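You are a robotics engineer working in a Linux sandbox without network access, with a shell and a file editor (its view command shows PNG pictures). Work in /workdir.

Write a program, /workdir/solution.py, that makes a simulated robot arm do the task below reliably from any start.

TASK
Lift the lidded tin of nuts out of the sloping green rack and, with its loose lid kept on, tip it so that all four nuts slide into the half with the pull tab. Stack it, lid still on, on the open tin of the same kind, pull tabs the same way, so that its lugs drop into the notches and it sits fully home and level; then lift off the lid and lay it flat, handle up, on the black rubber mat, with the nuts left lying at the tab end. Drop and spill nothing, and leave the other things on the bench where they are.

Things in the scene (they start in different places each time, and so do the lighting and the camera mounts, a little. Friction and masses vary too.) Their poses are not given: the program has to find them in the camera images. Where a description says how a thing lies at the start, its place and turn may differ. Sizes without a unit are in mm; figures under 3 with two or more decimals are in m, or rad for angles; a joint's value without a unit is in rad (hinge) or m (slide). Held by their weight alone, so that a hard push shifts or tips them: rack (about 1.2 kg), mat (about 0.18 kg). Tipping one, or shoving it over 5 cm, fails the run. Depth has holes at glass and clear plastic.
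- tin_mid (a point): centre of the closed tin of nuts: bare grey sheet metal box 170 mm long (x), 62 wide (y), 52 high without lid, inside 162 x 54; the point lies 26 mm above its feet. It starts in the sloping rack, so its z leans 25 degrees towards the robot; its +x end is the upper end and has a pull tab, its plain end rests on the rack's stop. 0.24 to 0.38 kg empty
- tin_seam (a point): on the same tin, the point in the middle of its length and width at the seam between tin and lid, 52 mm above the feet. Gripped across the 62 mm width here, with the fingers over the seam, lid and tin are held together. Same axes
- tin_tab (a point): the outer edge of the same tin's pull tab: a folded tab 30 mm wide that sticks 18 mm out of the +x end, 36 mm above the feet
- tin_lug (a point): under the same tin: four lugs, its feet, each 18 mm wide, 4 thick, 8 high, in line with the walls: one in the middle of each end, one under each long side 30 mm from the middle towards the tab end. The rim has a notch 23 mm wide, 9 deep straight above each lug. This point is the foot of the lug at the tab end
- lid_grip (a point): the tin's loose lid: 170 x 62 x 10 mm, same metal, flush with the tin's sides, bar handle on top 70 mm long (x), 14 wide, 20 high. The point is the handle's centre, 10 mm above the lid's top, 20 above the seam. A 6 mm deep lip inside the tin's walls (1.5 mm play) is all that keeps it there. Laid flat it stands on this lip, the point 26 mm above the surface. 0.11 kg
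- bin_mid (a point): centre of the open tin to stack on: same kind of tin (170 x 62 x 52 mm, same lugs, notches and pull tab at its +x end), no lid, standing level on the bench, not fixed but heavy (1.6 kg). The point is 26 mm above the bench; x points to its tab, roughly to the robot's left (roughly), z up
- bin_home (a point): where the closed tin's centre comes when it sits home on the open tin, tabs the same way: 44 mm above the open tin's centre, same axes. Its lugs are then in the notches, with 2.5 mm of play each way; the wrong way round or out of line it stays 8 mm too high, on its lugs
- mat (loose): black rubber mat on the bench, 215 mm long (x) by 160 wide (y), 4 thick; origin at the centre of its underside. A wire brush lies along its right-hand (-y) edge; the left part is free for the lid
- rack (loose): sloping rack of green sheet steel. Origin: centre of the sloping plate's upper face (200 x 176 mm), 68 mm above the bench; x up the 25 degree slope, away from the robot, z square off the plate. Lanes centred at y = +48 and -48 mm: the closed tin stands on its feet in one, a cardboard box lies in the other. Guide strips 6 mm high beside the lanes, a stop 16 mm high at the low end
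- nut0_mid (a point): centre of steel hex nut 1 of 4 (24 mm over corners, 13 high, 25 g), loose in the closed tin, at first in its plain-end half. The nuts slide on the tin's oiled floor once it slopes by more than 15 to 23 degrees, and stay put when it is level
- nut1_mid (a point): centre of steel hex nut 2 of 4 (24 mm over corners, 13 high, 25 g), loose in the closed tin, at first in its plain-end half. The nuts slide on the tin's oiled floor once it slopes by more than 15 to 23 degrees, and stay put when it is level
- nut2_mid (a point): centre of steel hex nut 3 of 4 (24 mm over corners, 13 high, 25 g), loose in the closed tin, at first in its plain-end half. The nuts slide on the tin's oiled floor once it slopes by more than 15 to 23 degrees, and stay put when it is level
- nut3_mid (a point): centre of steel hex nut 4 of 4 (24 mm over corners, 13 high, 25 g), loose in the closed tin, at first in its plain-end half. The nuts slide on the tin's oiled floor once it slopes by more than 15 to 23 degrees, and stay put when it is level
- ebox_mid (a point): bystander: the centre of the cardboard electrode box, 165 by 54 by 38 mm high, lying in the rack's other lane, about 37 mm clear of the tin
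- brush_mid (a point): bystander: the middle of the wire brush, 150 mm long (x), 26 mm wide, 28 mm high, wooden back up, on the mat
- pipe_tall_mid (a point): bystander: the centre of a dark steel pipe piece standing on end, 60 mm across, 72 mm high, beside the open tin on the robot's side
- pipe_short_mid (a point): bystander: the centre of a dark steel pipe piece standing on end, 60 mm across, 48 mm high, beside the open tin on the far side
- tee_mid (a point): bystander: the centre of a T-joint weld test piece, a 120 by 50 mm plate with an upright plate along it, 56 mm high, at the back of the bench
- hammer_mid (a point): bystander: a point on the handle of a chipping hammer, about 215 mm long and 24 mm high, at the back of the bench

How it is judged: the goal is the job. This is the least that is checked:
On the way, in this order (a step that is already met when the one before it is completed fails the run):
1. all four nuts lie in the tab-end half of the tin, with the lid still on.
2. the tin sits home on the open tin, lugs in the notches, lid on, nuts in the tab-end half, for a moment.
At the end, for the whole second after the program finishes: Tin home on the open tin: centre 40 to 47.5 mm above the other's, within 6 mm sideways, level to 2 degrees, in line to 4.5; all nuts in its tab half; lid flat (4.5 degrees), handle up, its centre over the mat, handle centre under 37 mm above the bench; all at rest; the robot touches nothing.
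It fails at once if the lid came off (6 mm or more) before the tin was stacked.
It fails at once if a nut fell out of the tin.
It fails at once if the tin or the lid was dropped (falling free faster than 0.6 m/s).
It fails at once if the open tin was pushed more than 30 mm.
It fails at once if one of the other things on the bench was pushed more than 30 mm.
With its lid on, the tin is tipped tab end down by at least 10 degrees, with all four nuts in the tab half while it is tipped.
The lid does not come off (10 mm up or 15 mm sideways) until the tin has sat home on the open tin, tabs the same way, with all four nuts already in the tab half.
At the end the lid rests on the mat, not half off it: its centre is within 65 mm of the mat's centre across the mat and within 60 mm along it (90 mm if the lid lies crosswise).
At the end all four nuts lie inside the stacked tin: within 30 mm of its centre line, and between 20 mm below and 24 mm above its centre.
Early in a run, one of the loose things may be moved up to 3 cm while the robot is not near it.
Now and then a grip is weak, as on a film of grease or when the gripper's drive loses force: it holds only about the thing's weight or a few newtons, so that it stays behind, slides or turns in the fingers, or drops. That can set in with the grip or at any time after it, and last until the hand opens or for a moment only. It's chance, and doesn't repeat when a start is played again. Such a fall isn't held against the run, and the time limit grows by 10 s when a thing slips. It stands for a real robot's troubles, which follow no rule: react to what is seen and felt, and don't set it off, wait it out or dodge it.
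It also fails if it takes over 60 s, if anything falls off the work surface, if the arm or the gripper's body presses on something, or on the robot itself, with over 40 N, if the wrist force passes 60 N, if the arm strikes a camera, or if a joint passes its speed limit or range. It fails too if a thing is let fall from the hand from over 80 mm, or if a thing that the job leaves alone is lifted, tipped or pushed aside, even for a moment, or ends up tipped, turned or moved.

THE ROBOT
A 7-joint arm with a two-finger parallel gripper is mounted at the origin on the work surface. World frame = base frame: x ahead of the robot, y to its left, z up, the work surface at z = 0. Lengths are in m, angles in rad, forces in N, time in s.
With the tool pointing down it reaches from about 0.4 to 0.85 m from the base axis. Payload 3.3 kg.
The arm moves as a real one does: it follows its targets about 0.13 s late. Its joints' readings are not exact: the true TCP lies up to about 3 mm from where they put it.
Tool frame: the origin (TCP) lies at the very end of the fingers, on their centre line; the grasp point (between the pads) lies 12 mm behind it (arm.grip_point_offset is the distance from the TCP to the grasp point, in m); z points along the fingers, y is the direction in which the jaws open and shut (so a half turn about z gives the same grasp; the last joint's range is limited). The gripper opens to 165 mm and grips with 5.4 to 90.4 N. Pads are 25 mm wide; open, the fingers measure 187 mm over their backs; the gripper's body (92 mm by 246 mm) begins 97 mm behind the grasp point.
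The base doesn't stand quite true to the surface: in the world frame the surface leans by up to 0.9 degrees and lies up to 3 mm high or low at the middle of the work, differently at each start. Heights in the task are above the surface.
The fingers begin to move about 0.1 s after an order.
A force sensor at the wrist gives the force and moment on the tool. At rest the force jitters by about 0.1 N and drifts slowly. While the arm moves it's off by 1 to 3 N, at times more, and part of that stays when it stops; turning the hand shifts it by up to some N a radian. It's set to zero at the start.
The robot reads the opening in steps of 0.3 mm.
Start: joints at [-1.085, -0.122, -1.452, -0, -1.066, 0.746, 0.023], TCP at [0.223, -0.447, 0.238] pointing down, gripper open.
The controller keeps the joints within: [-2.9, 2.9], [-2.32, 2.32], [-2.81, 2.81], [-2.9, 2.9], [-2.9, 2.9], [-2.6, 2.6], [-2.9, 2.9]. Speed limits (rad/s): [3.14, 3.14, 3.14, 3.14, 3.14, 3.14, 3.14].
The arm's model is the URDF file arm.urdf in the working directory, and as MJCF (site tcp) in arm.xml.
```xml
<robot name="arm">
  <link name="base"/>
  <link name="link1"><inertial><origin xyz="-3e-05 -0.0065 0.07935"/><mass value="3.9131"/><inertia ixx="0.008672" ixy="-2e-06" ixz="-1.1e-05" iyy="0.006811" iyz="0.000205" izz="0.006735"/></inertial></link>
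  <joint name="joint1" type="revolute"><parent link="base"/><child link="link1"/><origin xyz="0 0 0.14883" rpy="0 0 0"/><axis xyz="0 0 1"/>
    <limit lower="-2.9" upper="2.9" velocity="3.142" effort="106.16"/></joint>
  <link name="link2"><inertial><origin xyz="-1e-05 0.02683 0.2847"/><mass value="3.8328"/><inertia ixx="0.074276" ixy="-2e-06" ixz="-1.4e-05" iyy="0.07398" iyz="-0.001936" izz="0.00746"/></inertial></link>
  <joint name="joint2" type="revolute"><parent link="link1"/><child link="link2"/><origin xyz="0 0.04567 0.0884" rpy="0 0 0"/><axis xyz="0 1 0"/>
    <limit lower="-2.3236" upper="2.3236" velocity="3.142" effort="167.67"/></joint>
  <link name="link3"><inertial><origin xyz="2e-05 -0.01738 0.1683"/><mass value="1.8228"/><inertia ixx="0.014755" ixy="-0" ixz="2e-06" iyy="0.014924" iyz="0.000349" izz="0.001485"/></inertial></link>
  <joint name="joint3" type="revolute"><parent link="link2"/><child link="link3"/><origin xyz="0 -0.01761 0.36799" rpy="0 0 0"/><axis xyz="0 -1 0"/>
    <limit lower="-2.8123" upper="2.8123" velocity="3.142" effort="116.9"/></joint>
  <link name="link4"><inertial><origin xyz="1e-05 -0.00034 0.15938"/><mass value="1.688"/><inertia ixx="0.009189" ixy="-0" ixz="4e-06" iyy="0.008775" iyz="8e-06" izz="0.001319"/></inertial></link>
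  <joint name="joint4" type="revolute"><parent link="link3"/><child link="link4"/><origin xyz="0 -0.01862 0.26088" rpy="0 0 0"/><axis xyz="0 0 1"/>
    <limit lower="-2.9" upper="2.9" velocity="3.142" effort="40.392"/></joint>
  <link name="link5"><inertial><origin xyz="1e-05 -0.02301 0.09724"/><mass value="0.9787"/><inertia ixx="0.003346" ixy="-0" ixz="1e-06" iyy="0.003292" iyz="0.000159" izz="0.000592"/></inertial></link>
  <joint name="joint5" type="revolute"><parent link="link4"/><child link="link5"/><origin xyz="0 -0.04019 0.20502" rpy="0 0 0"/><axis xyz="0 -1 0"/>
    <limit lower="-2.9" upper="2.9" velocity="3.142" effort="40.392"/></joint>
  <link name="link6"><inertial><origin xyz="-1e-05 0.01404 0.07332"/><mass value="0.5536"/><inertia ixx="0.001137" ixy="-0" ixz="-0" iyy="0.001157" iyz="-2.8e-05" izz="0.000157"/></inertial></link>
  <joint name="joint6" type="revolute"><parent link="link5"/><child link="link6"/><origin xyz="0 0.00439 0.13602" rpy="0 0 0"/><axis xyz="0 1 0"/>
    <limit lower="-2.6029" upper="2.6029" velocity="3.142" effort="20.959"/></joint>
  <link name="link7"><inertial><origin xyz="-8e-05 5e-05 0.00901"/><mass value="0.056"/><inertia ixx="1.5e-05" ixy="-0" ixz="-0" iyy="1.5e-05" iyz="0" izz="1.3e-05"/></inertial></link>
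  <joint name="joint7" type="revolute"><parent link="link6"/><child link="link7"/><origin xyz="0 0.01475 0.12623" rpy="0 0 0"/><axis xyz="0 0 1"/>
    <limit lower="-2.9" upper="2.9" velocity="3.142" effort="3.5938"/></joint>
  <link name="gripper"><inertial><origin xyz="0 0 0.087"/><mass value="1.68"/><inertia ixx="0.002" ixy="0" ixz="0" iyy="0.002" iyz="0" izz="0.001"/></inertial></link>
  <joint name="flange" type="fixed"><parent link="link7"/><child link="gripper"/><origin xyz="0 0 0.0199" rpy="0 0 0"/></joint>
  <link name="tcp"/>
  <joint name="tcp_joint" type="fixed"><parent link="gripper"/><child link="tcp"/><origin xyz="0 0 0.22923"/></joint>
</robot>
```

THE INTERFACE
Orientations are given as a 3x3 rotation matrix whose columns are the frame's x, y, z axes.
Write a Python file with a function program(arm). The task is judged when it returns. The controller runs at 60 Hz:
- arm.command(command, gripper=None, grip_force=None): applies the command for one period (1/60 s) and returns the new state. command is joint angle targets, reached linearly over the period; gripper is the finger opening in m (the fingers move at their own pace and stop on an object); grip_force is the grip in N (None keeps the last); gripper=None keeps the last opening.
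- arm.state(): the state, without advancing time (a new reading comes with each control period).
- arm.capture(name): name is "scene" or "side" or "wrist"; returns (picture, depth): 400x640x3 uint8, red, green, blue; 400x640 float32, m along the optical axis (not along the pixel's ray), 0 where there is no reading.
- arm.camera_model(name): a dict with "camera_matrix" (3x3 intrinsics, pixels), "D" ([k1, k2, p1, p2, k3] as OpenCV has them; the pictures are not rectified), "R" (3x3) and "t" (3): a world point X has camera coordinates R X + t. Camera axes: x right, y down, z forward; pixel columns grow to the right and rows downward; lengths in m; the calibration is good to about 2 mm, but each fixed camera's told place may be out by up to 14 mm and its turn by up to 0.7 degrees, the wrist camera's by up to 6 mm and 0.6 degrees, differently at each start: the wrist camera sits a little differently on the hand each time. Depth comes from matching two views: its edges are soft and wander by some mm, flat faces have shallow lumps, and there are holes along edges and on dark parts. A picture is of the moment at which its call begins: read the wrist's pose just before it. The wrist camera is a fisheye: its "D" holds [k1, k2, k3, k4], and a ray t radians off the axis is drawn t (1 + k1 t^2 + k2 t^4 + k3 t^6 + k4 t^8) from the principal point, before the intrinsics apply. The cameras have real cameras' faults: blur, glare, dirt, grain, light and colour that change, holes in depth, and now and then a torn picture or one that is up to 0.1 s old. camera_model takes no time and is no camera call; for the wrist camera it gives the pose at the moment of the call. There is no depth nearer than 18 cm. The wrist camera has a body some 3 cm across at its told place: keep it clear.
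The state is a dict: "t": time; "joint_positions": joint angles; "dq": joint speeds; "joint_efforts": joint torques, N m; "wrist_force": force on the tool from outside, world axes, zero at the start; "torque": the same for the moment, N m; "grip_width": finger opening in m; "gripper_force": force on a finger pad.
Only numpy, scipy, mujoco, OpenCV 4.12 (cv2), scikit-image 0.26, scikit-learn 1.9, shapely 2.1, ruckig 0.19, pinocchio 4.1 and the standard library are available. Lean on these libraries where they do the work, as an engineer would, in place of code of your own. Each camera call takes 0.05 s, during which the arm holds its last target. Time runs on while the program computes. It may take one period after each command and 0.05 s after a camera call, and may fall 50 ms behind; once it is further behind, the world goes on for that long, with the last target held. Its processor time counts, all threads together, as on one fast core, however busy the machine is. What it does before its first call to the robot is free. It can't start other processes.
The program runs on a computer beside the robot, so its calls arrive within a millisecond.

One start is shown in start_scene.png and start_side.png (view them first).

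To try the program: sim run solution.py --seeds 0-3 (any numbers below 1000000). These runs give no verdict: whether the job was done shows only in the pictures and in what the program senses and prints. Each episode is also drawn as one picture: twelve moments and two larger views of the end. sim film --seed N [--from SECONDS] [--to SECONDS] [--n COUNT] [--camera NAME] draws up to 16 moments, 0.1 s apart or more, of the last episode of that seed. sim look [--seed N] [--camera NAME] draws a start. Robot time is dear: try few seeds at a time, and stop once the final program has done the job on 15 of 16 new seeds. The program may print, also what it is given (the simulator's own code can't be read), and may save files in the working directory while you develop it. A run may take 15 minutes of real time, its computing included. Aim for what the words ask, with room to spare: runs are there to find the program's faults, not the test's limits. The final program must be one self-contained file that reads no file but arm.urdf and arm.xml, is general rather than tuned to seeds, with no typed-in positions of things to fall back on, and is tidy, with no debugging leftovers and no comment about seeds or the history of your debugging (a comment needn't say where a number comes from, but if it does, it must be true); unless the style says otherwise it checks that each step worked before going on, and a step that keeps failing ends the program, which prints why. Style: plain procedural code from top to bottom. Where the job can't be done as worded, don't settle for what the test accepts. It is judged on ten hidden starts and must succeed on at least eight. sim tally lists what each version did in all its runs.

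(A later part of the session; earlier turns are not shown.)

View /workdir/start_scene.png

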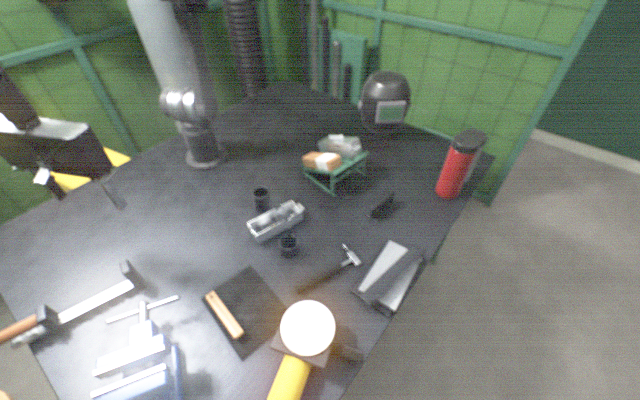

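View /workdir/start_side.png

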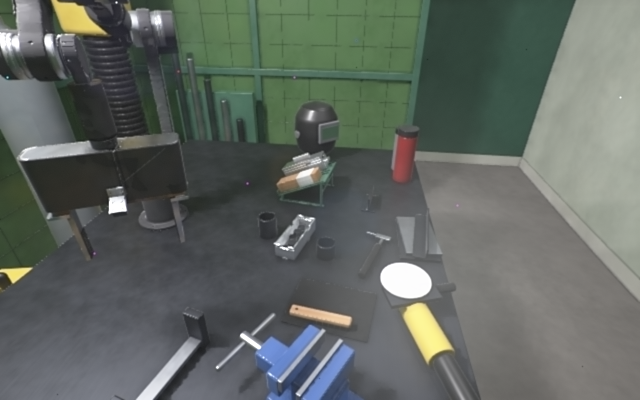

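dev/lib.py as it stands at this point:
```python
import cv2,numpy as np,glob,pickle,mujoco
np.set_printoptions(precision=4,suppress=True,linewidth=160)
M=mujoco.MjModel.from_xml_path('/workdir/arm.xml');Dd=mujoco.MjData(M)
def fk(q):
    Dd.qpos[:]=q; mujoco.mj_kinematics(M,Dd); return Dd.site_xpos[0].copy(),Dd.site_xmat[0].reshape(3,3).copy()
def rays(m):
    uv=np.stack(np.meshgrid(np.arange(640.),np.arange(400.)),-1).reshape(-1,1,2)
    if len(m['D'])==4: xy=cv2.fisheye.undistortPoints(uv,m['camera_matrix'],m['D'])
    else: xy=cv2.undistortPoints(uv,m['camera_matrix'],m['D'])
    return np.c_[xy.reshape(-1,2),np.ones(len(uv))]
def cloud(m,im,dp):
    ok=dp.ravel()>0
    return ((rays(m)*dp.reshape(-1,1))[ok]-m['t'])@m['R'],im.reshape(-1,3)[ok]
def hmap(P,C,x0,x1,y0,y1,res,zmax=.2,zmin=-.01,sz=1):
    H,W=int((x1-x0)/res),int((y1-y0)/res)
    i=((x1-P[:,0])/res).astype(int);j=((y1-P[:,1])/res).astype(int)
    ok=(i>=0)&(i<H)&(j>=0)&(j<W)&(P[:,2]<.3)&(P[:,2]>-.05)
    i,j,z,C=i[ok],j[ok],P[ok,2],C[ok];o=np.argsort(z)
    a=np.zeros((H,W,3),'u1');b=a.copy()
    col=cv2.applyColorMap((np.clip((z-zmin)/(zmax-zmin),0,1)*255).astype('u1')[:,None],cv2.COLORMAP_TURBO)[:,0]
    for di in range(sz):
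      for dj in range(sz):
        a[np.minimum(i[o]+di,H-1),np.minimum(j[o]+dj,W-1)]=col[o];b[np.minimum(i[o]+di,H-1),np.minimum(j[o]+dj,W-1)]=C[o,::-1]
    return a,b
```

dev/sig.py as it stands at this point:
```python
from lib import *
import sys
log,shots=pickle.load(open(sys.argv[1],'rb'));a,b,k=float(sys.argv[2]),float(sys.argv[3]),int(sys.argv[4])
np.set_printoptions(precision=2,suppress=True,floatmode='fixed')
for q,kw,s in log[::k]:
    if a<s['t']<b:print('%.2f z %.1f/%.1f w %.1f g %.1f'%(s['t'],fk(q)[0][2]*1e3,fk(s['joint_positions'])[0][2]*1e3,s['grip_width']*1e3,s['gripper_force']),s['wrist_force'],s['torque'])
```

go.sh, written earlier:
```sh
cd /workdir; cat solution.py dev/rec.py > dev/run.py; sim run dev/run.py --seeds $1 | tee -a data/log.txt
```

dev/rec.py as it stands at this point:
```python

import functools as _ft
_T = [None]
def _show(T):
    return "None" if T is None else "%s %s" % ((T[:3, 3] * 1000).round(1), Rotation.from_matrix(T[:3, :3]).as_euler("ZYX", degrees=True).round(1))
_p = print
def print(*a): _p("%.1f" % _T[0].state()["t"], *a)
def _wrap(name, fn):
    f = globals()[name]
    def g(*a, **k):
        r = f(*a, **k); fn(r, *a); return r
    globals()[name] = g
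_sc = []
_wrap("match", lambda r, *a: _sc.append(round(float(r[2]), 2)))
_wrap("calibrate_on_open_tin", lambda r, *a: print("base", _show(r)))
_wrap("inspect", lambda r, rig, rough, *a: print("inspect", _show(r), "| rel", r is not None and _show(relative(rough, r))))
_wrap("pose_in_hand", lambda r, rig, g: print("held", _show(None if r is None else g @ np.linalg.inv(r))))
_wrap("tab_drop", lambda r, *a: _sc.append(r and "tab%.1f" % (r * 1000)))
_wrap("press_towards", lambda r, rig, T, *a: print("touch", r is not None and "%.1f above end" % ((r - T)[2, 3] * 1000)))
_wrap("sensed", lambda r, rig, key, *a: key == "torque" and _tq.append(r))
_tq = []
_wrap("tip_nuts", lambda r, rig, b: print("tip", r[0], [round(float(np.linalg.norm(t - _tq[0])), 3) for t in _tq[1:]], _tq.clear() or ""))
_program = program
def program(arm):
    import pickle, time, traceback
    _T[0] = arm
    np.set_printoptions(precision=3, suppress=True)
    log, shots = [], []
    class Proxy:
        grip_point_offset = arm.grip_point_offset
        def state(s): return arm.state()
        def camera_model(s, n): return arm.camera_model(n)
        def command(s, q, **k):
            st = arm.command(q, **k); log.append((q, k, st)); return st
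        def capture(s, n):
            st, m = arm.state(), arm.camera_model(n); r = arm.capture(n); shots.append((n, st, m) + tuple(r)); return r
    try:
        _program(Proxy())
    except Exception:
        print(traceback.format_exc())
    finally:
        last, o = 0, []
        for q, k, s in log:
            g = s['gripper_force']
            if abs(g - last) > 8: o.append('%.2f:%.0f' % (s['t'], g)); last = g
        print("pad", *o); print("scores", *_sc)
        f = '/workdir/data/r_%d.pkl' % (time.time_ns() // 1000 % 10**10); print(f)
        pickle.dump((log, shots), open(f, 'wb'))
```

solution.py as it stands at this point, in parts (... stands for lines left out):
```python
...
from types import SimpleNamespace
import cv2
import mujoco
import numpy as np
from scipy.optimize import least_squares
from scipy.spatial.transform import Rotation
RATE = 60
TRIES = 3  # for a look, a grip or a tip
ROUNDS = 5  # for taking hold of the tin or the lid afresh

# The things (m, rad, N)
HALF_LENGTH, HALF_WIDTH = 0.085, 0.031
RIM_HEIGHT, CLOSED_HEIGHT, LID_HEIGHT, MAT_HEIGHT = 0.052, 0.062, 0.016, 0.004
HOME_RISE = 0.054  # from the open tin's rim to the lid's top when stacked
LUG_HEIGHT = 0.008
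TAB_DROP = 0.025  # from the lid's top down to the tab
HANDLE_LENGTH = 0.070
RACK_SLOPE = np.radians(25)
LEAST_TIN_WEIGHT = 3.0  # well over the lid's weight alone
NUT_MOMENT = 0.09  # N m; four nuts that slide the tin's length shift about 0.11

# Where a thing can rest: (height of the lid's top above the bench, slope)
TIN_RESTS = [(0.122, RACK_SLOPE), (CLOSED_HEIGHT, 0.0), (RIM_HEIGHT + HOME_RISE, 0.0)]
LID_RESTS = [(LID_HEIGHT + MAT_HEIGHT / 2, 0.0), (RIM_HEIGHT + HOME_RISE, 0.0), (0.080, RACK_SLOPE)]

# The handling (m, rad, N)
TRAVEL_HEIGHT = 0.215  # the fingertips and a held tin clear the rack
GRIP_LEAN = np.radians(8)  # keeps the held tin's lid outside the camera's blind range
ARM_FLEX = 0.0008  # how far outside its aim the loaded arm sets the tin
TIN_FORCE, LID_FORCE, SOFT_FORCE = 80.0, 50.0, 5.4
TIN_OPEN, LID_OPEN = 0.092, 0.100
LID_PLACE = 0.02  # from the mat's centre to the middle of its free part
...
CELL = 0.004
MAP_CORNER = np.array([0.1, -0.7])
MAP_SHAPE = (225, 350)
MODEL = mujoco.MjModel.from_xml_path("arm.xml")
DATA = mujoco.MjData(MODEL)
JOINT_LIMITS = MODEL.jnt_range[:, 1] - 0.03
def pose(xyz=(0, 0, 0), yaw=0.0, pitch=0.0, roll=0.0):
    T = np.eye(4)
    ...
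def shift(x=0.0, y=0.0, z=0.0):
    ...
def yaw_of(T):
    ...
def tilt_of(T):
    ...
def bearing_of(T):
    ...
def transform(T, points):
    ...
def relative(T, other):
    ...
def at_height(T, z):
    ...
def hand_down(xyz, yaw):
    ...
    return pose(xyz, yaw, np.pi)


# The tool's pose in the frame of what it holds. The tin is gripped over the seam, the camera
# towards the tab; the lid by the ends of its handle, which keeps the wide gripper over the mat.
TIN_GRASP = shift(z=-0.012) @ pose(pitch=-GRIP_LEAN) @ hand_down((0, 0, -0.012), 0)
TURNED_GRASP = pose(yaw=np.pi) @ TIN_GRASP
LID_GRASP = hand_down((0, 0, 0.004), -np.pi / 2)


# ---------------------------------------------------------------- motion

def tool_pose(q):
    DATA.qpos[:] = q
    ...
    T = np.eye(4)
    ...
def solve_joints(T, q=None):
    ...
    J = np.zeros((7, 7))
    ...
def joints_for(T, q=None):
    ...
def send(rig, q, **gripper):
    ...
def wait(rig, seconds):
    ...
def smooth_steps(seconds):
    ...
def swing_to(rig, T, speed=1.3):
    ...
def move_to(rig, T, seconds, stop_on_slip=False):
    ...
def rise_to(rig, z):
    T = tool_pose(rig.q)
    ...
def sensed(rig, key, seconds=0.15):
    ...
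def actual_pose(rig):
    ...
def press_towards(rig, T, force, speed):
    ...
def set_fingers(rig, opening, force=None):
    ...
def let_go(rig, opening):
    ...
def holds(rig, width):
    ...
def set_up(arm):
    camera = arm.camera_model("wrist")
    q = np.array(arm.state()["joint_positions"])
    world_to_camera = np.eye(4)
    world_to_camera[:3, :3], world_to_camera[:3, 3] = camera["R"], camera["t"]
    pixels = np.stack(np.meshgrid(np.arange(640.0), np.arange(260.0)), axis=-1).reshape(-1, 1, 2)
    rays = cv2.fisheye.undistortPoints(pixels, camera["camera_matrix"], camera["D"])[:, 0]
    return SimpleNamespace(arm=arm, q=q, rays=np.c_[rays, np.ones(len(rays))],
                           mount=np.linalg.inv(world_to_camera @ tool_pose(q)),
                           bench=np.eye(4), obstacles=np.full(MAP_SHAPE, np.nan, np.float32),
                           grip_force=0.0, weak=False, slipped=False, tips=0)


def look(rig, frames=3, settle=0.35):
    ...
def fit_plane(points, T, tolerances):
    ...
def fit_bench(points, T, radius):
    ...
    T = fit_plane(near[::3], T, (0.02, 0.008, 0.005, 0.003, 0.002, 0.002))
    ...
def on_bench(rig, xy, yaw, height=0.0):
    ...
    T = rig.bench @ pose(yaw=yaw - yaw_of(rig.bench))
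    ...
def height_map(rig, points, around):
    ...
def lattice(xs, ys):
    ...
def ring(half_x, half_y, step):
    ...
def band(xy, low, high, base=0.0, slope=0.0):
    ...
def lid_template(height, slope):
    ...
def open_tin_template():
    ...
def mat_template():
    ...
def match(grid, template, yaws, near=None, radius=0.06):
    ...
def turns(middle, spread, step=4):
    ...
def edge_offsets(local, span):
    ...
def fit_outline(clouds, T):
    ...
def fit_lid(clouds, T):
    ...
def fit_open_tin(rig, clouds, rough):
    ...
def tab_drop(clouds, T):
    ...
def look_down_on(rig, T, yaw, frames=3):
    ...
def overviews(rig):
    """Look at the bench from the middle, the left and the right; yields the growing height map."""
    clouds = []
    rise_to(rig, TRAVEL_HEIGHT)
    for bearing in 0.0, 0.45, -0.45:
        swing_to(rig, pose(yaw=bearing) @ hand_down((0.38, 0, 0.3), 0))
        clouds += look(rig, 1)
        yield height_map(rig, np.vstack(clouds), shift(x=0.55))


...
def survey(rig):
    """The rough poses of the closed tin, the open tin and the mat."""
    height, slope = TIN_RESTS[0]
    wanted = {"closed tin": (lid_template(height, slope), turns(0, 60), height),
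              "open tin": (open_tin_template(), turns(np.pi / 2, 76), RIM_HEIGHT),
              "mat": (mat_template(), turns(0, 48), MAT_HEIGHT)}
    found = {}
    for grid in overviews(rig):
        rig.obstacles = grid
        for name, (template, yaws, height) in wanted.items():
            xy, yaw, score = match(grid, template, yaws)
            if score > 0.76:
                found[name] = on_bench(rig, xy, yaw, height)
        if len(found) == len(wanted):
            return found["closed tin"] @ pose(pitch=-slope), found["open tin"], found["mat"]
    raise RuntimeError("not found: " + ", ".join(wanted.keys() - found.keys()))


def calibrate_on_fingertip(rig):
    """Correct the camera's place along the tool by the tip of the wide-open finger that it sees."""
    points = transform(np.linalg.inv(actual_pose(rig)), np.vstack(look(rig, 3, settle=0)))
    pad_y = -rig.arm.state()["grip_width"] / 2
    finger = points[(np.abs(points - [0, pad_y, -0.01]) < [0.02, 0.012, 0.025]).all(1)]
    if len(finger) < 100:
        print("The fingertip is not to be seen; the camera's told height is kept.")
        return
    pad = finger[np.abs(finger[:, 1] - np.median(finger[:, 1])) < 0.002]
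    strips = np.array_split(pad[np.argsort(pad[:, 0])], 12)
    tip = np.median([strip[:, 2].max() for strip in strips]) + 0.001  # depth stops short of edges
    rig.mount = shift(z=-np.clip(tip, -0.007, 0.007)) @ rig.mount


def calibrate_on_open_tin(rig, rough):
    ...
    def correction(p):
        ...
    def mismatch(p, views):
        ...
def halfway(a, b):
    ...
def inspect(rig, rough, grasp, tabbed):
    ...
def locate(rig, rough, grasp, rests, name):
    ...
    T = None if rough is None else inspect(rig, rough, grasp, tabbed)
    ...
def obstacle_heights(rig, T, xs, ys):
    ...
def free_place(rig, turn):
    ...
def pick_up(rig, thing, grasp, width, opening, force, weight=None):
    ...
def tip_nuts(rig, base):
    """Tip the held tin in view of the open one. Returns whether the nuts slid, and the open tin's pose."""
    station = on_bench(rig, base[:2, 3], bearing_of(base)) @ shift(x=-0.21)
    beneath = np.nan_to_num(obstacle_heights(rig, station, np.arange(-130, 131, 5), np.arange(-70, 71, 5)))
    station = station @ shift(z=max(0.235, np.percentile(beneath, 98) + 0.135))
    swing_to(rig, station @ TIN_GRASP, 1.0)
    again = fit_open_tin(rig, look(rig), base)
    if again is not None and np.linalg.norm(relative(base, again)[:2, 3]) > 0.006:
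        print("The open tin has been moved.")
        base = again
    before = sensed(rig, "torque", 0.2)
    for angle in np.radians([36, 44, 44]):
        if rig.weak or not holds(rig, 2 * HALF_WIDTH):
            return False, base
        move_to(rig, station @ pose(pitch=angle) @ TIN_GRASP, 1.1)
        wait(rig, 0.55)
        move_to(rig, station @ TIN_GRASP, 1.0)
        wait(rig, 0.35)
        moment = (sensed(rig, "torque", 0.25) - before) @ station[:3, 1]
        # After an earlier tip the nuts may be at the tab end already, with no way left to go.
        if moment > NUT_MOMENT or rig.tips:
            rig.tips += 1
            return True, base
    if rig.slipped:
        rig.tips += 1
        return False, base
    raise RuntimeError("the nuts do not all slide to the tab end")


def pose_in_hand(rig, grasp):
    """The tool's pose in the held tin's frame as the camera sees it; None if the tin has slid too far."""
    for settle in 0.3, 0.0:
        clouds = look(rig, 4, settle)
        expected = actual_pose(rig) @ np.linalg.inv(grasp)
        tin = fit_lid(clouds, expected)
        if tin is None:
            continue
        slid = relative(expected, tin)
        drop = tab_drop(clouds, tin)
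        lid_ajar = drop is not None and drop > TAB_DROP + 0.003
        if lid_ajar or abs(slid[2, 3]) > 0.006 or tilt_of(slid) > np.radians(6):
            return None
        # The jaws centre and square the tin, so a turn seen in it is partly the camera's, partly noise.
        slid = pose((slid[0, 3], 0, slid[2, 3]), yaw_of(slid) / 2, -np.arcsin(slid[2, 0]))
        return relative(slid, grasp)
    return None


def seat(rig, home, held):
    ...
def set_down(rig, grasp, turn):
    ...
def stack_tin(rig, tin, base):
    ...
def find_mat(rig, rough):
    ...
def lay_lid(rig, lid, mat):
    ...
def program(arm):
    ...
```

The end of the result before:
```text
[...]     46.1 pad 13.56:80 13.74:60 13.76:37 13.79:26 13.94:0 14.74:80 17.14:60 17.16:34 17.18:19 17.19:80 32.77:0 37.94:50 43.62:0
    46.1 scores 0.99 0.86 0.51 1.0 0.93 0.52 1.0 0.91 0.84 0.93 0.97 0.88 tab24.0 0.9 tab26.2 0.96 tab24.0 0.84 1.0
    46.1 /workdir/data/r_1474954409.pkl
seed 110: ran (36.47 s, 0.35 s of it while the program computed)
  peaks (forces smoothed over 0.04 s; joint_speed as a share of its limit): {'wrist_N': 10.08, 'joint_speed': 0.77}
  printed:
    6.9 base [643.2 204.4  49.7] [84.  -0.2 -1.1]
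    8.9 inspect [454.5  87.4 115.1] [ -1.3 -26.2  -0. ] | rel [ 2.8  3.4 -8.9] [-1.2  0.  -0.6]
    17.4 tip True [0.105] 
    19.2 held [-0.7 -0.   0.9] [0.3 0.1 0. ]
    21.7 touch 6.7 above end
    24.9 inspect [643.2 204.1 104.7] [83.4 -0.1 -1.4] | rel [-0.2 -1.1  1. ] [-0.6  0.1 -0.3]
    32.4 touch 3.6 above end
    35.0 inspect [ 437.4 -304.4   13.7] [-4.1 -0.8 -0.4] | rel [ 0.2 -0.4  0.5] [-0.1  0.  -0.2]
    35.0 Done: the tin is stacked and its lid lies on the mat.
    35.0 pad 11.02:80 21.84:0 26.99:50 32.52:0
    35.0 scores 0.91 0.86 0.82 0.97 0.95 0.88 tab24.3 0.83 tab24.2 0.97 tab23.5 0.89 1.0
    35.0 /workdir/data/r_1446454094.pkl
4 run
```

```bash
cd /workdir; cat > dev/pk.py <<'E'
from lib import *
import sys
for f in sys.argv[1:]:
    log,shots=pickle.load(open(f,'rb'))
    print(f,[(round(s['t'],2),int(np.linalg.norm(s['wrist_force']))) for q,k,s in log if np.linalg.norm(s['wrist_force'])>11][::3])
E
cat > dev/nuts.py <<'E'
# last view of the stacked tin from any wrist picture, rectified
from lib import *
import sys
E
python3 dev/pk.py data/r_1492127458.pkl data/r_1463451367.pkl; python3 dev/sig.py data/r_1463451367.pkl 36.9 37.7 2; sim film --seed 109 --from 36 --to 40 --n 12 --camera wrist
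```

```text
data/r_1492127458.pkl [(14.67, 15), (46.61, 12), (46.66, 17), (46.71, 13), (46.76, 14), (46.81, 14), (46.86, 14), (46.91, 13), (46.96, 14), (47.01, 14), (47.06, 14)]
data/r_1463451367.pkl [(18.02, 13), (37.35, 17), (37.4, 15), (37.45, 13), (37.5, 13), (37.55, 14), (37.6, 14), (37.65, 13), (37.7, 13), (37.75, 13)]
36.92 z 24.5/26.6 w 69.6 g 52.5 [ 0.75  0.01 -1.27] [ 0.01 -0.00  0.01]
36.95 z 23.9/26.0 w 69.6 g 52.5 [ 0.87  0.09 -1.42] [0.01 0.00 0.01]
36.98 z 23.3/25.4 w 69.6 g 52.5 [ 0.62 -0.24 -1.66] [ 0.02 -0.00 -0.01]
37.02 z 22.7/24.8 w 69.6 g 52.5 [ 0.39 -0.40 -1.42] [0.01 0.02 0.00]
37.05 z 22.1/24.6 w 69.6 g 51.3 [-0.61 -0.51  2.83] [-0.02 -0.08 -0.02]
37.08 z 21.9/24.6 w 69.6 g 51.1 [-1.33 -0.93  5.36] [-0.09 -0.24 -0.02]
37.12 z 23.7/24.5 w 69.6 g 51.1 [-1.86 -1.11  6.74] [-0.18 -0.04 -0.04]
37.15 z 25.5/24.6 w 69.6 g 51.1 [-1.73 -1.22  6.60] [-0.22 -0.03 -0.05]
37.18 z 25.7/24.5 w 69.6 g 51.0 [-1.80 -1.18  6.86] [-0.20 -0.08 -0.02]
37.22 z 25.7/24.5 w 69.6 g 51.0 [-1.11 -0.60  7.07] [-0.10 -0.29 -0.02]
37.25 z 25.7/24.5 w 69.6 g 51.1 [-1.15 -0.68  6.73] [-0.11 -0.28 -0.01]
37.28 z 25.7/24.5 w 70.7 g 2.0 [0.26 0.55 3.62] [ 0.08  0.14 -0.01]
37.32 z 25.7/24.6 w 75.3 g 3.3 [-4.22 -2.12  7.77] [-0.10  0.66 -0.01]
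37.35 z 25.7/24.7 w 82.2 g 7.1 [-9.93 -3.02 14.58] [-0.50  1.43 -0.10]
37.38 z 25.7/24.7 w 90.0 g 9.3 [-13.49   0.75  18.00] [ 0.04  1.97 -0.00]
37.42 z 25.7/24.8 w 94.8 g 6.5 [-4.47  0.29 12.02] [0.12 0.88 0.00]
37.45 z 25.7/24.8 w 97.4 g 5.7 [-6.84 -1.74 11.43] [-0.27  0.98  0.01]
37.48 z 25.7/24.8 w 98.7 g 5.6 [-6.67  0.63 11.20] [ 0.13  1.00 -0.00]
37.52 z 25.7/24.8 w 99.2 g 6.1 [-6.05 -0.37 11.80] [-0.01  0.90 -0.00]
37.55 z 25.7/24.8 w 99.7 g 6.6 [-6.80  0.23 12.32] [0.09 1.04 0.00]
37.58 z 25.7/24.8 w 99.7 g 6.6 [-7.85  0.75 12.42] [0.14 1.20 0.01]
37.62 z 25.7/24.8 w 99.7 g 6.7 [-8.35 -0.61 12.77] [-0.03  1.33 -0.00]
37.65 z 25.7/24.8 w 100.0 g 6.2 [-7.22  0.12 11.91] [ 0.03  1.13 -0.00]
37.68 z 25.7/24.8 w 100.0 g 6.2 [-6.83 -0.21 11.87] [0.01 0.99 0.00]
picture: /workdir/pics/part_0_109.png
```

View /workdir/pics/part_0_109.png

```bash
cd /workdir; python3 dev/sig.py data/r_1463451367.pkl 30.3 31.6 3;  python3 dev/sig.py data/r_1463451367.pkl 17.5 18.6 3; ls -t pics | head
```

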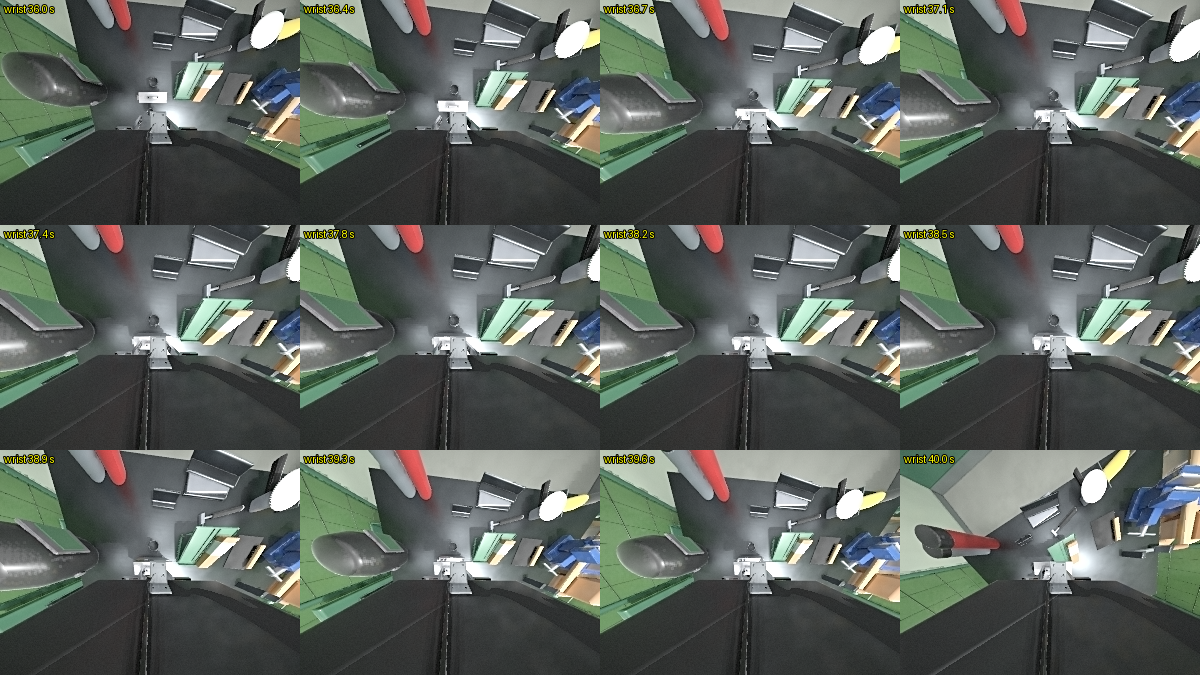

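```text
30.32 z 105.0/107.6 w 100.0 g 0.0 [-0.44 -0.87 -1.34] [-0.01  0.05 -0.01]
30.37 z 105.0/106.0 w 100.0 g 0.0 [-0.53 -0.26 -1.23] [-0.00  0.03 -0.01]
30.42 z 105.0/105.3 w 100.0 g 0.0 [-0.77 -0.22 -0.43] [-0.02  0.04  0.01]
30.47 z 105.0/105.1 w 100.0 g 0.0 [-0.93 -0.56 -0.23] [-0.01  0.04 -0.02]
30.52 z 105.0/105.1 w 100.0 g 0.0 [-0.72 -0.66 -0.04] [-0.01  0.04  0.00]
30.57 z 105.0/105.1 w 100.0 g 0.0 [-0.73 -0.68 -0.05] [-0.00  0.03  0.00]
30.62 z 105.0/105.1 w 100.0 g 0.0 [-0.86 -0.67 -0.04] [-0.03  0.03  0.01]
30.67 z 105.0/105.0 w 100.0 g 0.0 [-0.92 -0.54 -0.10] [-0.01  0.05 -0.00]
30.72 z 105.0/105.0 w 100.0 g 0.1 [-0.85 -0.72  0.27] [-0.03  0.04  0.00]
30.77 z 105.0/105.0 w 94.3 g 0.1 [-0.67 -0.86  0.20] [-0.05  0.03  0.01]
30.82 z 105.0/105.0 w 83.5 g 0.1 [-0.57 -0.78  0.27] [-0.07  0.02  0.00]
30.87 z 105.0/105.0 w 71.2 g 6.1 [3.88 1.77 2.30] [ 1.61 -0.62  0.00]
30.92 z 105.0/105.1 w 69.6 g 54.6 [-1.41 -0.62  3.58] [-0.12  0.07  0.01]
30.97 z 105.0/105.1 w 69.6 g 54.1 [-0.90  0.86  3.45] [-0.08 -0.02 -0.03]
31.02 z 105.0/105.1 w 69.6 g 54.0 [-1.05  0.97  3.18] [-0.08 -0.02 -0.01]
31.07 z 105.0/105.1 w 69.6 g 54.0 [-0.80  0.85  3.03] [-0.06 -0.02 -0.01]
31.12 z 105.0/105.1 w 69.6 g 54.0 [-0.84  1.09  3.00] [ 0.01 -0.07  0.01]
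31.17 z 105.0/105.1 w 69.6 g 54.0 [-0.78  1.25  2.95] [ 0.05 -0.08  0.00]
31.22 z 105.4/105.1 w 69.6 g 54.0 [-0.52  1.36  2.97] [ 0.08 -0.10  0.02]
31.27 z 107.1/105.1 w 69.6 g 54.0 [-0.53  1.57  2.94] [ 0.14 -0.13 -0.01]
31.32 z 110.2/105.1 w 69.6 g 54.2 [-0.31  1.91  3.80] [ 0.11 -0.17 -0.01]
31.37 z 114.4/105.3 w 69.6 g 52.5 [ 0.38  0.42 -2.32] [ 0.14 -0.10 -0.00]
31.42 z 119.0/106.8 w 69.6 g 52.5 [-0.83 -0.65 -3.35] [-0.05 -0.03 -0.04]
31.47 z 123.4/110.0 w 69.6 g 52.5 [-0.52 -0.23 -2.58] [ 0.00 -0.06 -0.01]
31.52 z 126.9/114.2 w 69.6 g 52.5 [-1.15 -0.39 -1.79] [-0.03  0.05  0.01]
31.57 z 129.1/118.5 w 69.6 g 52.5 [-0.66  0.28 -1.10] [-0.00  0.02  0.00]
17.53 z 207.1/207.0 w 61.7 g 79.9 [ 1.13 -0.66 -4.11] [-0.28 -0.40 -0.00]
17.58 z 207.4/207.0 w 61.7 g 79.9 [ 0.74  0.34 -4.29] [-0.30 -0.41 -0.02]
17.63 z 207.6/206.9 w 61.7 g 79.9 [-0.28 -0.46 -4.78] [-0.40 -0.52 -0.01]
17.68 z 207.8/206.7 w 61.7 g 79.9 [-0.05 -1.22 -4.66] [-0.47 -0.64 -0.03]
17.73 z 208.0/206.5 w 61.7 g 79.9 [-1.10 -0.78 -4.54] [-0.48 -0.67  0.00]
17.78 z 208.1/206.1 w 61.7 g 79.9 [-0.30 -0.46 -5.35] [-0.62 -0.90 -0.01]
17.83 z 208.2/205.8 w 61.7 g 79.9 [ 0.85  0.07 -3.99] [-0.65 -0.91 -0.03]
17.88 z 208.3/205.6 w 61.7 g 79.9 [ 0.27 -0.48 -4.09] [-0.63 -0.90 -0.01]
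17.93 z 208.3/205.5 w 61.7 g 79.9 [ 0.12 -0.25 -4.60] [-0.64 -0.92 -0.02]
17.98 z 208.3/205.5 w 61.7 g 79.9 [ 0.86 -0.70 -4.35] [-0.74 -0.99  0.00]
18.03 z 208.3/205.5 w 61.7 g 79.9 [ 2.71 -1.91 -5.21] [-0.88 -1.26 -0.02]
18.08 z 208.3/206.3 w 61.7 g 79.9 [-0.10 -0.24 -4.60] [-0.72 -1.03 -0.02]
18.13 z 208.3/207.3 w 61.7 g 79.9 [-0.55  0.03 -4.18] [-0.62 -0.90 -0.01]
18.18 z 208.3/207.8 w 61.7 g 79.9 [-0.43  0.62 -4.51] [-0.66 -0.95 -0.01]
18.23 z 208.3/208.0 w 61.7 g 79.9 [ 0.27  0.33 -4.55] [-0.69 -1.01 -0.02]
18.28 z 208.3/208.2 w 61.7 g 79.9 [ 0.10  0.16 -4.58] [-0.71 -0.99 -0.02]
18.33 z 208.3/208.4 w 61.7 g 79.9 [-0.12 -0.10 -4.87] [-0.72 -1.00 -0.02]
18.38 z 208.3/208.4 w 61.7 g 79.9 [ 0.02 -0.36 -4.76] [-0.71 -0.98 -0.02]
18.43 z 208.3/208.5 w 61.7 g 79.9 [-0.01 -0.23 -4.75] [-0.71 -1.00 -0.02]
18.48 z 208.3/208.5 w 61.7 g 79.9 [-0.20 -0.46 -5.06] [-0.71 -0.98 -0.01]
18.53 z 208.3/208.5 w 61.7 g 79.9 [-0.10 -0.51 -5.17] [-0.71 -1.00 -0.01]
18.58 z 208.3/208.5 w 61.7 g 79.9 [-0.09 -0.25 -5.07] [-0.72 -1.01 -0.02]
part_0_109.png
film_24_110.png
film_24_109.png
film_24_108.png
film_24_107.png
a.png
look_28.png
look_27.png
look_26.png
look_25.png
```

```bash
cd /workdir; python3 - <<'E'
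s=open('solution.py').read()
def rep(a,b):
    global s
    assert s.count(a)==1,a
    s=s.replace(a,b)
rep("strips]) + 0.001  # depth stops short of edges","strips]) + 0.0035  # depth stops short of the tip")
rep("TAB_DROP = 0.025","TAB_DROP = 0.024")
rep("TIN_RESTS = [(0.122,","TIN_RESTS = [(0.121,")
rep("hand_down((0, 0, 0.004), -np.pi / 2)","hand_down((0, 0, 0.0045), -np.pi / 2)")
rep('''NUT_MOMENT = 0.09  # N m; four nuts that slide the tin's length shift about 0.11
''','''NUT_MOMENT, LEAST_NUT_MOMENT = 0.095, 0.07  # N m; four sliding nuts shift 0.09 to 0.13, as they pack
''')
rep('''    """Look at the bench from the middle, the left and the right; yields the growing height map."""''',
'''    """Look at the bench from the right and the middle, then the left; yields the growing height map."""''')
rep('''    for bearing in 0.0, 0.45, -0.45:
        swing_to(rig, pose(yaw=bearing) @ hand_down((0.38, 0, 0.3), 0))
        clouds += look(rig, 1)
        yield height_map(rig, np.vstack(clouds), shift(x=0.55))
''','''    for bearing in -0.5, 0.05, 0.55:
        swing_to(rig, pose(yaw=bearing) @ hand_down((0.38, 0, 0.3), 0))
        clouds += look(rig, 1, settle=0.25)
        if len(clouds) > 1:
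            yield height_map(rig, np.vstack(clouds), shift(x=0.55))
''')
rep('''    wanted = {"closed tin": (lid_template(height, slope), turns(0, 60), height),
              "open tin": (open_tin_template(), turns(np.pi / 2, 76), RIM_HEIGHT),
              "mat": (mat_template(), turns(0, 48), MAT_HEIGHT)}''','''    wanted = {"closed tin": (lid_template(height, slope), turns(0, 60), height, 0.82),
              "open tin": (open_tin_template(), turns(np.pi / 2, 76), RIM_HEIGHT, 0.74),
              "mat": (mat_template(), turns(0, 48), MAT_HEIGHT, 0.72)}''')
rep('''(template, yaws, height) in wanted.items():
            xy, yaw, score = match(grid, template, yaws)
            if score > 0.76:''','''(template, yaws, height, least_score) in wanted.items():
            xy, yaw, score = match(grid, template, yaws)
            if score > least_score:''')
rep(s[s.index("    for angle in np.radians([36, 44, 44]):"):s.index("def pose_in_hand")],'''    for angle, enough in (36, NUT_MOMENT), (46, LEAST_NUT_MOMENT), (46, LEAST_NUT_MOMENT):
        if rig.weak or not holds(rig, 2 * HALF_WIDTH):
            return False, base
        move_to(rig, station @ pose(pitch=np.radians(angle)) @ TIN_GRASP, 1.1)
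        wait(rig, 0.55)
        move_to(rig, station @ TIN_GRASP, 1.0)
        wait(rig, 0.35)
        moment = (sensed(rig, "torque", 0.25) - before) @ station[:3, 1]
        # After a tip in an earlier grip the nuts may have no way left to go.
        if moment > enough or tipped_before:
            return True, base
    if rig.slipped:
        return False, base
    raise RuntimeError("the nuts do not all slide to the tab end")


''')
rep('''    before = sensed(rig, "torque", 0.2)
''','''    before, tipped_before = sensed(rig, "torque", 0.2), rig.tipped
''')
rep('''            return False, base
        move_to(rig, station @ pose(pitch=np''','''            return False, base
        rig.tipped = True
        move_to(rig, station @ pose(pitch=np''')
rep("slipped=False, tips=0)","slipped=False, tipped=False)")
rep('''        drop = tab_drop(clouds, tin)
        lid_ajar = drop is not None and drop > TAB_DROP + 0.003
        if lid_ajar or abs(slid[2, 3]) > 0.006 or tilt_of(slid) > np.radians(6):
            return None
''','''        if tilt_of(slid) > np.radians(8):
            return None
        # The tin may have slid a little under its lid, which the tab shows.
        gap = max(0.0, (tab_drop(clouds, tin) or 0.0) - TAB_DROP)
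''')
rep("slid = pose((slid[0, 3], 0, slid[2, 3]), yaw_of","slid = pose((slid[0, 3], 0, slid[2, 3] - gap), yaw_of")
rep("None if the tin has slid too far","None if the tin has turned too far")
open('solution.py','w').write(s)

r=open('dev/rec.py').read()
r=r.replace('''        _program(Proxy())
''','''        _program(Proxy())
        if FINAL_LOOK and arm.state()["t"] < 55:
            rig, base = _keep["rig"], _keep["base"]
            look_down_on(rig, base, yaw_of(base) - np.pi / 2, 1)
            n, st, m, im, dp = shots[-1]
            cam = actual_pose(rig) @ rig.mount
            x, y = np.meshgrid(np.arange(-.11, .11, .001), np.arange(.045, -.045, -.001))
            W = transform(relative(cam, base), np.stack([x, y, 0 * x + .02], -1).reshape(-1, 3))
            uv = cv2.fisheye.projectPoints(W[:, None], np.zeros(3), np.zeros(3), m["camera_matrix"], m["D"])[0].reshape(*x.shape, 2).astype("f4")
            Hh = transform(relative(base, cam), rig.rays * dp.ravel()[:len(rig.rays), None])[:, 2].reshape(-1, 640)
            c = cv2.applyColorMap((np.clip(Hh / .05, 0, 1) * 255).astype("u1"), cv2.COLORMAP_TURBO); c[dp[:260] == 0] = 0
            _keep["pic"] = np.vstack([cv2.remap(im[:, :, ::-1], uv, None, cv2.INTER_CUBIC), cv2.remap(c, uv, None, cv2.INTER_NEAREST)])
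''')
r=r.replace('_sc = []','_sc = []; _keep = {}; FINAL_LOOK = True')
r=r.replace('lambda r, *a: print("base", _show(r))','lambda r, rig, *a: (print("base", _show(r)), _keep.update(rig=rig, base=r))')
r=r.replace("        pickle.dump((log, shots), open(f, 'wb'))","        pickle.dump((log, shots), open(f, 'wb'))\n        if 'pic' in _keep: cv2.imwrite(f[:-3] + 'png', _keep['pic'])")
open('dev/rec.py','w').write(r)
E
cat > dev/mont.py <<'E'
import cv2,numpy as np,glob,os,sys
fs=sorted(glob.glob('/workdir/data/r_*.png'),key=os.path.getmtime)[-int(sys.argv[1]):]
ims=[cv2.putText(cv2.resize(cv2.imread(f),None,fx=1.6,fy=1.6),f[-14:-4],(2,12),0,.45,(0,0,255),1) for f in fs]
while len(ims)%4: ims.append(ims[0]*0)
cv2.imwrite('/workdir/pics/a.png',np.vstack([np.hstack(ims[i:i+4]) for i in range(0,len(ims),4)]))
E
bash dev/go.sh 109-116; python3 dev/mont.py 8
```

View /workdir/pics/a.png

```text
seed 109: ran (39.58 s, 0.19 s of it while the program computed)
  peaks (forces smoothed over 0.04 s; joint_speed as a share of its limit): {'wrist_N': 10.64, 'joint_speed': 0.77}
  printed:
    7.7 base [457.3 213.2  51.2] [94.9  1.  -0.6]
    9.5 inspect [524.2   7.1 121.6] [  2.7 -25.6  -1.6] | rel [-5.3  7.4 -3.3] [-1.7  0.2 -1.1]
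    18.5 tip True [0.099] 
    20.5 held [-2.3 -0.   0.4] [-0.3  0.   0. ]
    23.1 touch 5.1 above end
    26.3 inspect [458.5 214.  105.2] [95.2  1.  -0.6] | rel [-0.2 -1.9  0.1] [0.4 0.  0. ]
    33.9 touch 3.1 above end
    36.5 inspect [ 568.9 -363.8   28.2] [-4.1 -0.4 -0.9] | rel [-0.3 -0.1  0.3] [-0.1  0.1  0.3]
    36.5 Done: the tin is stacked and its lid lies on the mat.
    38.2 pad 11.59:80 23.23:0 28.37:50 34.03:0
    38.2 scores 0.99 0.86 0.84 0.94 0.96 0.92 tab23.6 0.9 tab24.0 0.96 tab23.7 0.85 1.0
    38.2 /workdir/data/r_1668626270.pkl
seed 110: ran (23.28 s, 0.27 s of it while the program computed)
  peaks (forces smoothed over 0.04 s; joint_speed as a share of its limit): {'wrist_N': 14.63, 'joint_speed': 0.77}
  printed:
    7.6 base [643.3 204.3  52.2] [84.  -0.2 -1.1]
    9.8 inspect [454.1  87.8 117.5] [ -1.5 -26.2  -0.1] | rel [ 0.4  0.1 -3.9] [ 5.9 -0.2  2.6]
    13.0 It did not come along properly; putting it back.
    13.8 touch 16.5 above end
    17.0 inspect None | rel False
    17.0 The closed tin is not where it should be; searching.
    20.5 Stopped: the closed tin is nowhere to be found with its handle up
    21.8 pad 11.87:80 13.00:45 13.02:25 13.03:14 13.05:80 13.95:0
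    21.8 scores 0.92 0.82 0.89 0.98 0.95 0.93 tab23.6 0.65 0.65 0.65 0.75 0.66 0.72 0.74 0.59 0.74
    21.8 /workdir/data/r_1637346773.pkl
seed 111: stopped at 41.97 s: the program stopped with an error, or used up its computing time (41.97 s, 0.35 s of it while the program computed)
  peaks (forces smoothed over 0.04 s; joint_speed as a share of its limit): {'wrist_N': 9.84, 'joint_speed': 0.77}
  printed:
    Traceback (most recent call last):
      File "/workdir/dev/run.py", line 840, in program
        pickle.dump((log, shots), open(f, 'wb'))
        ~~~~~~~~~~~^^^^^^^^^^^^^^^^^^^^^^^^^^^^^
    OSError: [Errno 27] File too large
    7.8 base [455.3 293.9  53.6] [108.8   0.5  -0.2]
    9.3 inspect [580.1 -37.9 122.3] [ 14.1 -25.1  -0.5] | rel [ 0.4 -2.9 -7.2] [-2.1  0.2 -0.7]
    21.8 tip True [0.091, 0.088] 
    23.8 held [-3.4 -0.  -0.4] [-0.3  0.3  0. ]
    26.5 touch 4.1 above end
    30.0 inspect [456.1 295.  107.4] [109.1   0.4  -0.3] | rel [ 0.3 -1.3 -0.2] [ 0.4 -0.  -0.2]
    37.6 touch 2.7 above end
    40.3 inspect [ 558.2 -296.6   25.4] [ 4.1 -0.  -0.8] | rel [-0.4 -0.7  0.2] [ 0.1 -0.  -0.1]
    40.3 Done: the tin is stacked and its lid lies on the mat.
    42.0 pad 11.42:80 26.64:0 32.10:50 37.75:0
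    42.0 scores 0.99 0.87 0.93 0.98 0.98 0.97 tab24.5 0.9 tab23.8 0.97 0.97 0.98 tab24.0 0.88 1.0
    42.0 /workdir/data/r_1675842460.pkl
seed 112: ran (39.99 s, 0.38 s of it while the program computed)
  peaks (forces smoothed over 0.04 s; joint_speed as a share of its limit): {'wrist_N': 9.39, 'joint_speed': 0.77}
  printed:
    7.6 base [616.6  24.   48.6] [64.7  0.2 -1. ]
    10.3 inspect [465.  385.6 112.8] [-14.2 -26.   -0.2] | rel [-1.1  5.7 -0.9] [1.5 0.  1. ]
    19.6 tip True [0.105] 
    21.4 held [-2.8 -0.   1.2] [-0.2  0.2  0. ]
    24.0 touch 5.6 above end
    27.2 inspect [617.4  23.4 103.2] [64.8  0.2 -1.1] | rel [-0.4 -2.   0.6] [ 0.1  0.  -0.1]
    34.5 touch 3.4 above end
    37.1 inspect [ 532.7 -337.    18.9] [ 8.5 -0.5 -1.1] | rel [-0.5 -1.   0.5] [ 0.5 -0.  -0.2]
    37.1 Done: the tin is stacked and its lid lies on the mat.
    38.5 pad 12.40:80 24.12:0 29.29:50 34.59:0
    38.5 scores 0.82 0.89 0.9 0.93 0.97 0.94 tab24.1 0.89 tab24.0 0.97 tab23.9 0.88 1.0
    38.5 /workdir/data/r_1667260206.pkl
seed 113: ran (38.69 s, 0.26 s of it while the program computed)
  peaks (forces smoothed over 0.04 s; joint_speed as a share of its limit): {'wrist_N': 10.66, 'joint_speed': 0.77}
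  printed:
    7.6 base [623.3  33.8  52.2] [61.8 -0.1 -0.1]
    9.4 inspect [ 510.9 -224.7  119.4] [-19.6 -24.9  -0. ] | rel [-6.   6.2 -3.4] [3.9 0.5 2. ]
    18.4 tip True [0.1] 
    20.1 held [-2.5 -0.   0.4] [-0.3 -0.  -0. ]
    22.7 touch 5.7 above end
    25.9 inspect [625.3  32.4 107. ] [61.8 -0.1 -0.1] | rel [-0.1 -2.5  0.7] [-0.1  0.1 -0. ]
    33.2 touch 3.7 above end
    35.8 inspect [633.  264.6  21.8] [-0.1 -0.1  0.1] | rel [1.  0.6 0.1] [-0.1  0.1 -0.1]
    35.8 Done: the tin is stacked and its lid lies on the mat.
    37.3 pad 11.53:80 22.84:0 28.01:50 33.33:0
    37.3 scores 0.98 0.88 0.86 0.89 0.96 0.88 tab24.0 0.85 tab24.1 0.98 tab24.1 0.84 1.0
    37.3 /workdir/data/r_1736377049.pkl
seed 114: ran (38.98 s, 0.24 s of it while the program computed)
  peaks (forces smoothed over 0.04 s; joint_speed as a share of its limit): {'wrist_N': 9.47, 'joint_speed': 0.77}
  printed:
    7.6 base [578.  360.9  45.8] [87.3  0.5 -0.9]
    9.4 inspect [ 545.9 -219.3  118.8] [ -6.1 -25.8  -0.9] | rel [ 1.6  0.9 -0.7] [1.4 0.3 0.4]
    18.8 tip True [0.099] 
    20.4 held [-1.5  0.   0.5] [-0.1  0.1  0. ]
    23.0 touch 6.1 above end
    26.2 inspect [579.9 360.6 100.7] [87.8  0.6 -1. ] | rel [-0.8 -2.7  0.9] [ 0.4  0.  -0.1]
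    33.5 touch 3.4 above end
    36.2 inspect [640.2  92.9  16.9] [-10.2  -0.9  -0.5] | rel [ 0.8  1.1 -0.1] [-0.2  0.   0.1]
    36.2 Done: the tin is stacked and its lid lies on the mat.
    37.6 pad 11.48:80 23.11:0 28.31:50 33.62:0
    37.6 scores 1.0 0.88 0.96 0.93 0.94 0.93 tab24.1 0.85 tab24.1 0.97 tab24.3 0.9 1.0
    37.6 /workdir/data/r_1765257522.pkl
seed 115: ran (41.42 s, 0.27 s of it while the program computed)
  peaks (forces smoothed over 0.04 s; joint_speed as a share of its limit): {'wrist_N': 9.16, 'joint_speed': 0.77}
  printed:
    7.7 base [482.8  86.9  49.6] [104.4   0.4   0.1]
    9.3 inspect [ 480.3 -347.7  118.4] [ 25.5 -24.6  -0.2] | rel [ 2.3  3.7 -0.4] [-2.5  0.6 -0.8]
    18.8 tip True [0.109] 
    21.1 held [-0.8 -0.  -1.6] [-0.4  0.2  0. ]
    23.8 touch 4.7 above end
    27.0 inspect [484.1  86.2 103.9] [104.4   0.5  -0. ] | rel [-1.4 -0.9  0.2] [ 0.1  0.1 -0.1]
    35.0 touch 3.4 above end
    37.7 inspect [475.  344.6  16.6] [-5.9  0.1 -0.5] | rel [ 0.8  0.7 -0.1] [ 0.1  0.2 -0.2]
    37.7 Done: the tin is stacked and its lid lies on the mat.
    40.0 pad 11.45:80 23.95:0 29.09:50 35.16:0
    40.0 scores 0.93 0.85 0.83 0.94 0.94 0.98 tab24.0 0.93 tab24.2 0.98 tab23.6 0.86 1.0
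    40.0 /workdir/data/r_1766296924.pkl
seed 116: ran (42.97 s, 0.42 s of it while the program computed)
  peaks (forces smoothed over 0.04 s; joint_speed as a share of its limit): {'wrist_N': 8.95, 'joint_speed': 0.78}
  printed:
    7.7 base [ 570.1 -364.6   52.9] [91.7  0.2 -0.4]
    9.5 inspect [ 523.4 -102.3  120.5] [ -3.3 -25.5   0. ] | rel [-3.3  1.6 -5.2] [0.6 0.4 0.4]
    11.8 The grip is weak; gripping again.
    19.5 tip True [0.096] 
    22.3 held [-0.5  0.  -0. ] [-0.7  0.1 -0. ]
    25.0 touch 4.1 above end
    28.1 inspect [ 570.2 -366.9  106.3] [92.   0.3 -0.3] | rel [-2.5 -0.4 -0.6] [0.3 0.1 0.1]
    36.4 touch 2.4 above end
    39.0 inspect [566.1 223.   22.4] [-5.7 -0.7  0.2] | rel [ 0.3 -0.8 -0. ] [ 0.3 -0.1  0.1]
    39.0 Done: the tin is stacked and its lid lies on the mat.
    41.6 pad 11.54:80 11.74:60 11.76:36 11.78:28 11.93:0 12.72:80 25.12:0 30.15:50 36.50:0
    41.6 scores 0.99 0.9 0.9 0.95 0.94 0.95 tab23.8 0.89 tab23.9 0.97 tab24.1 0.86 0.99
    41.6 /workdir/data/r_1783371278.pkl
8 run
```

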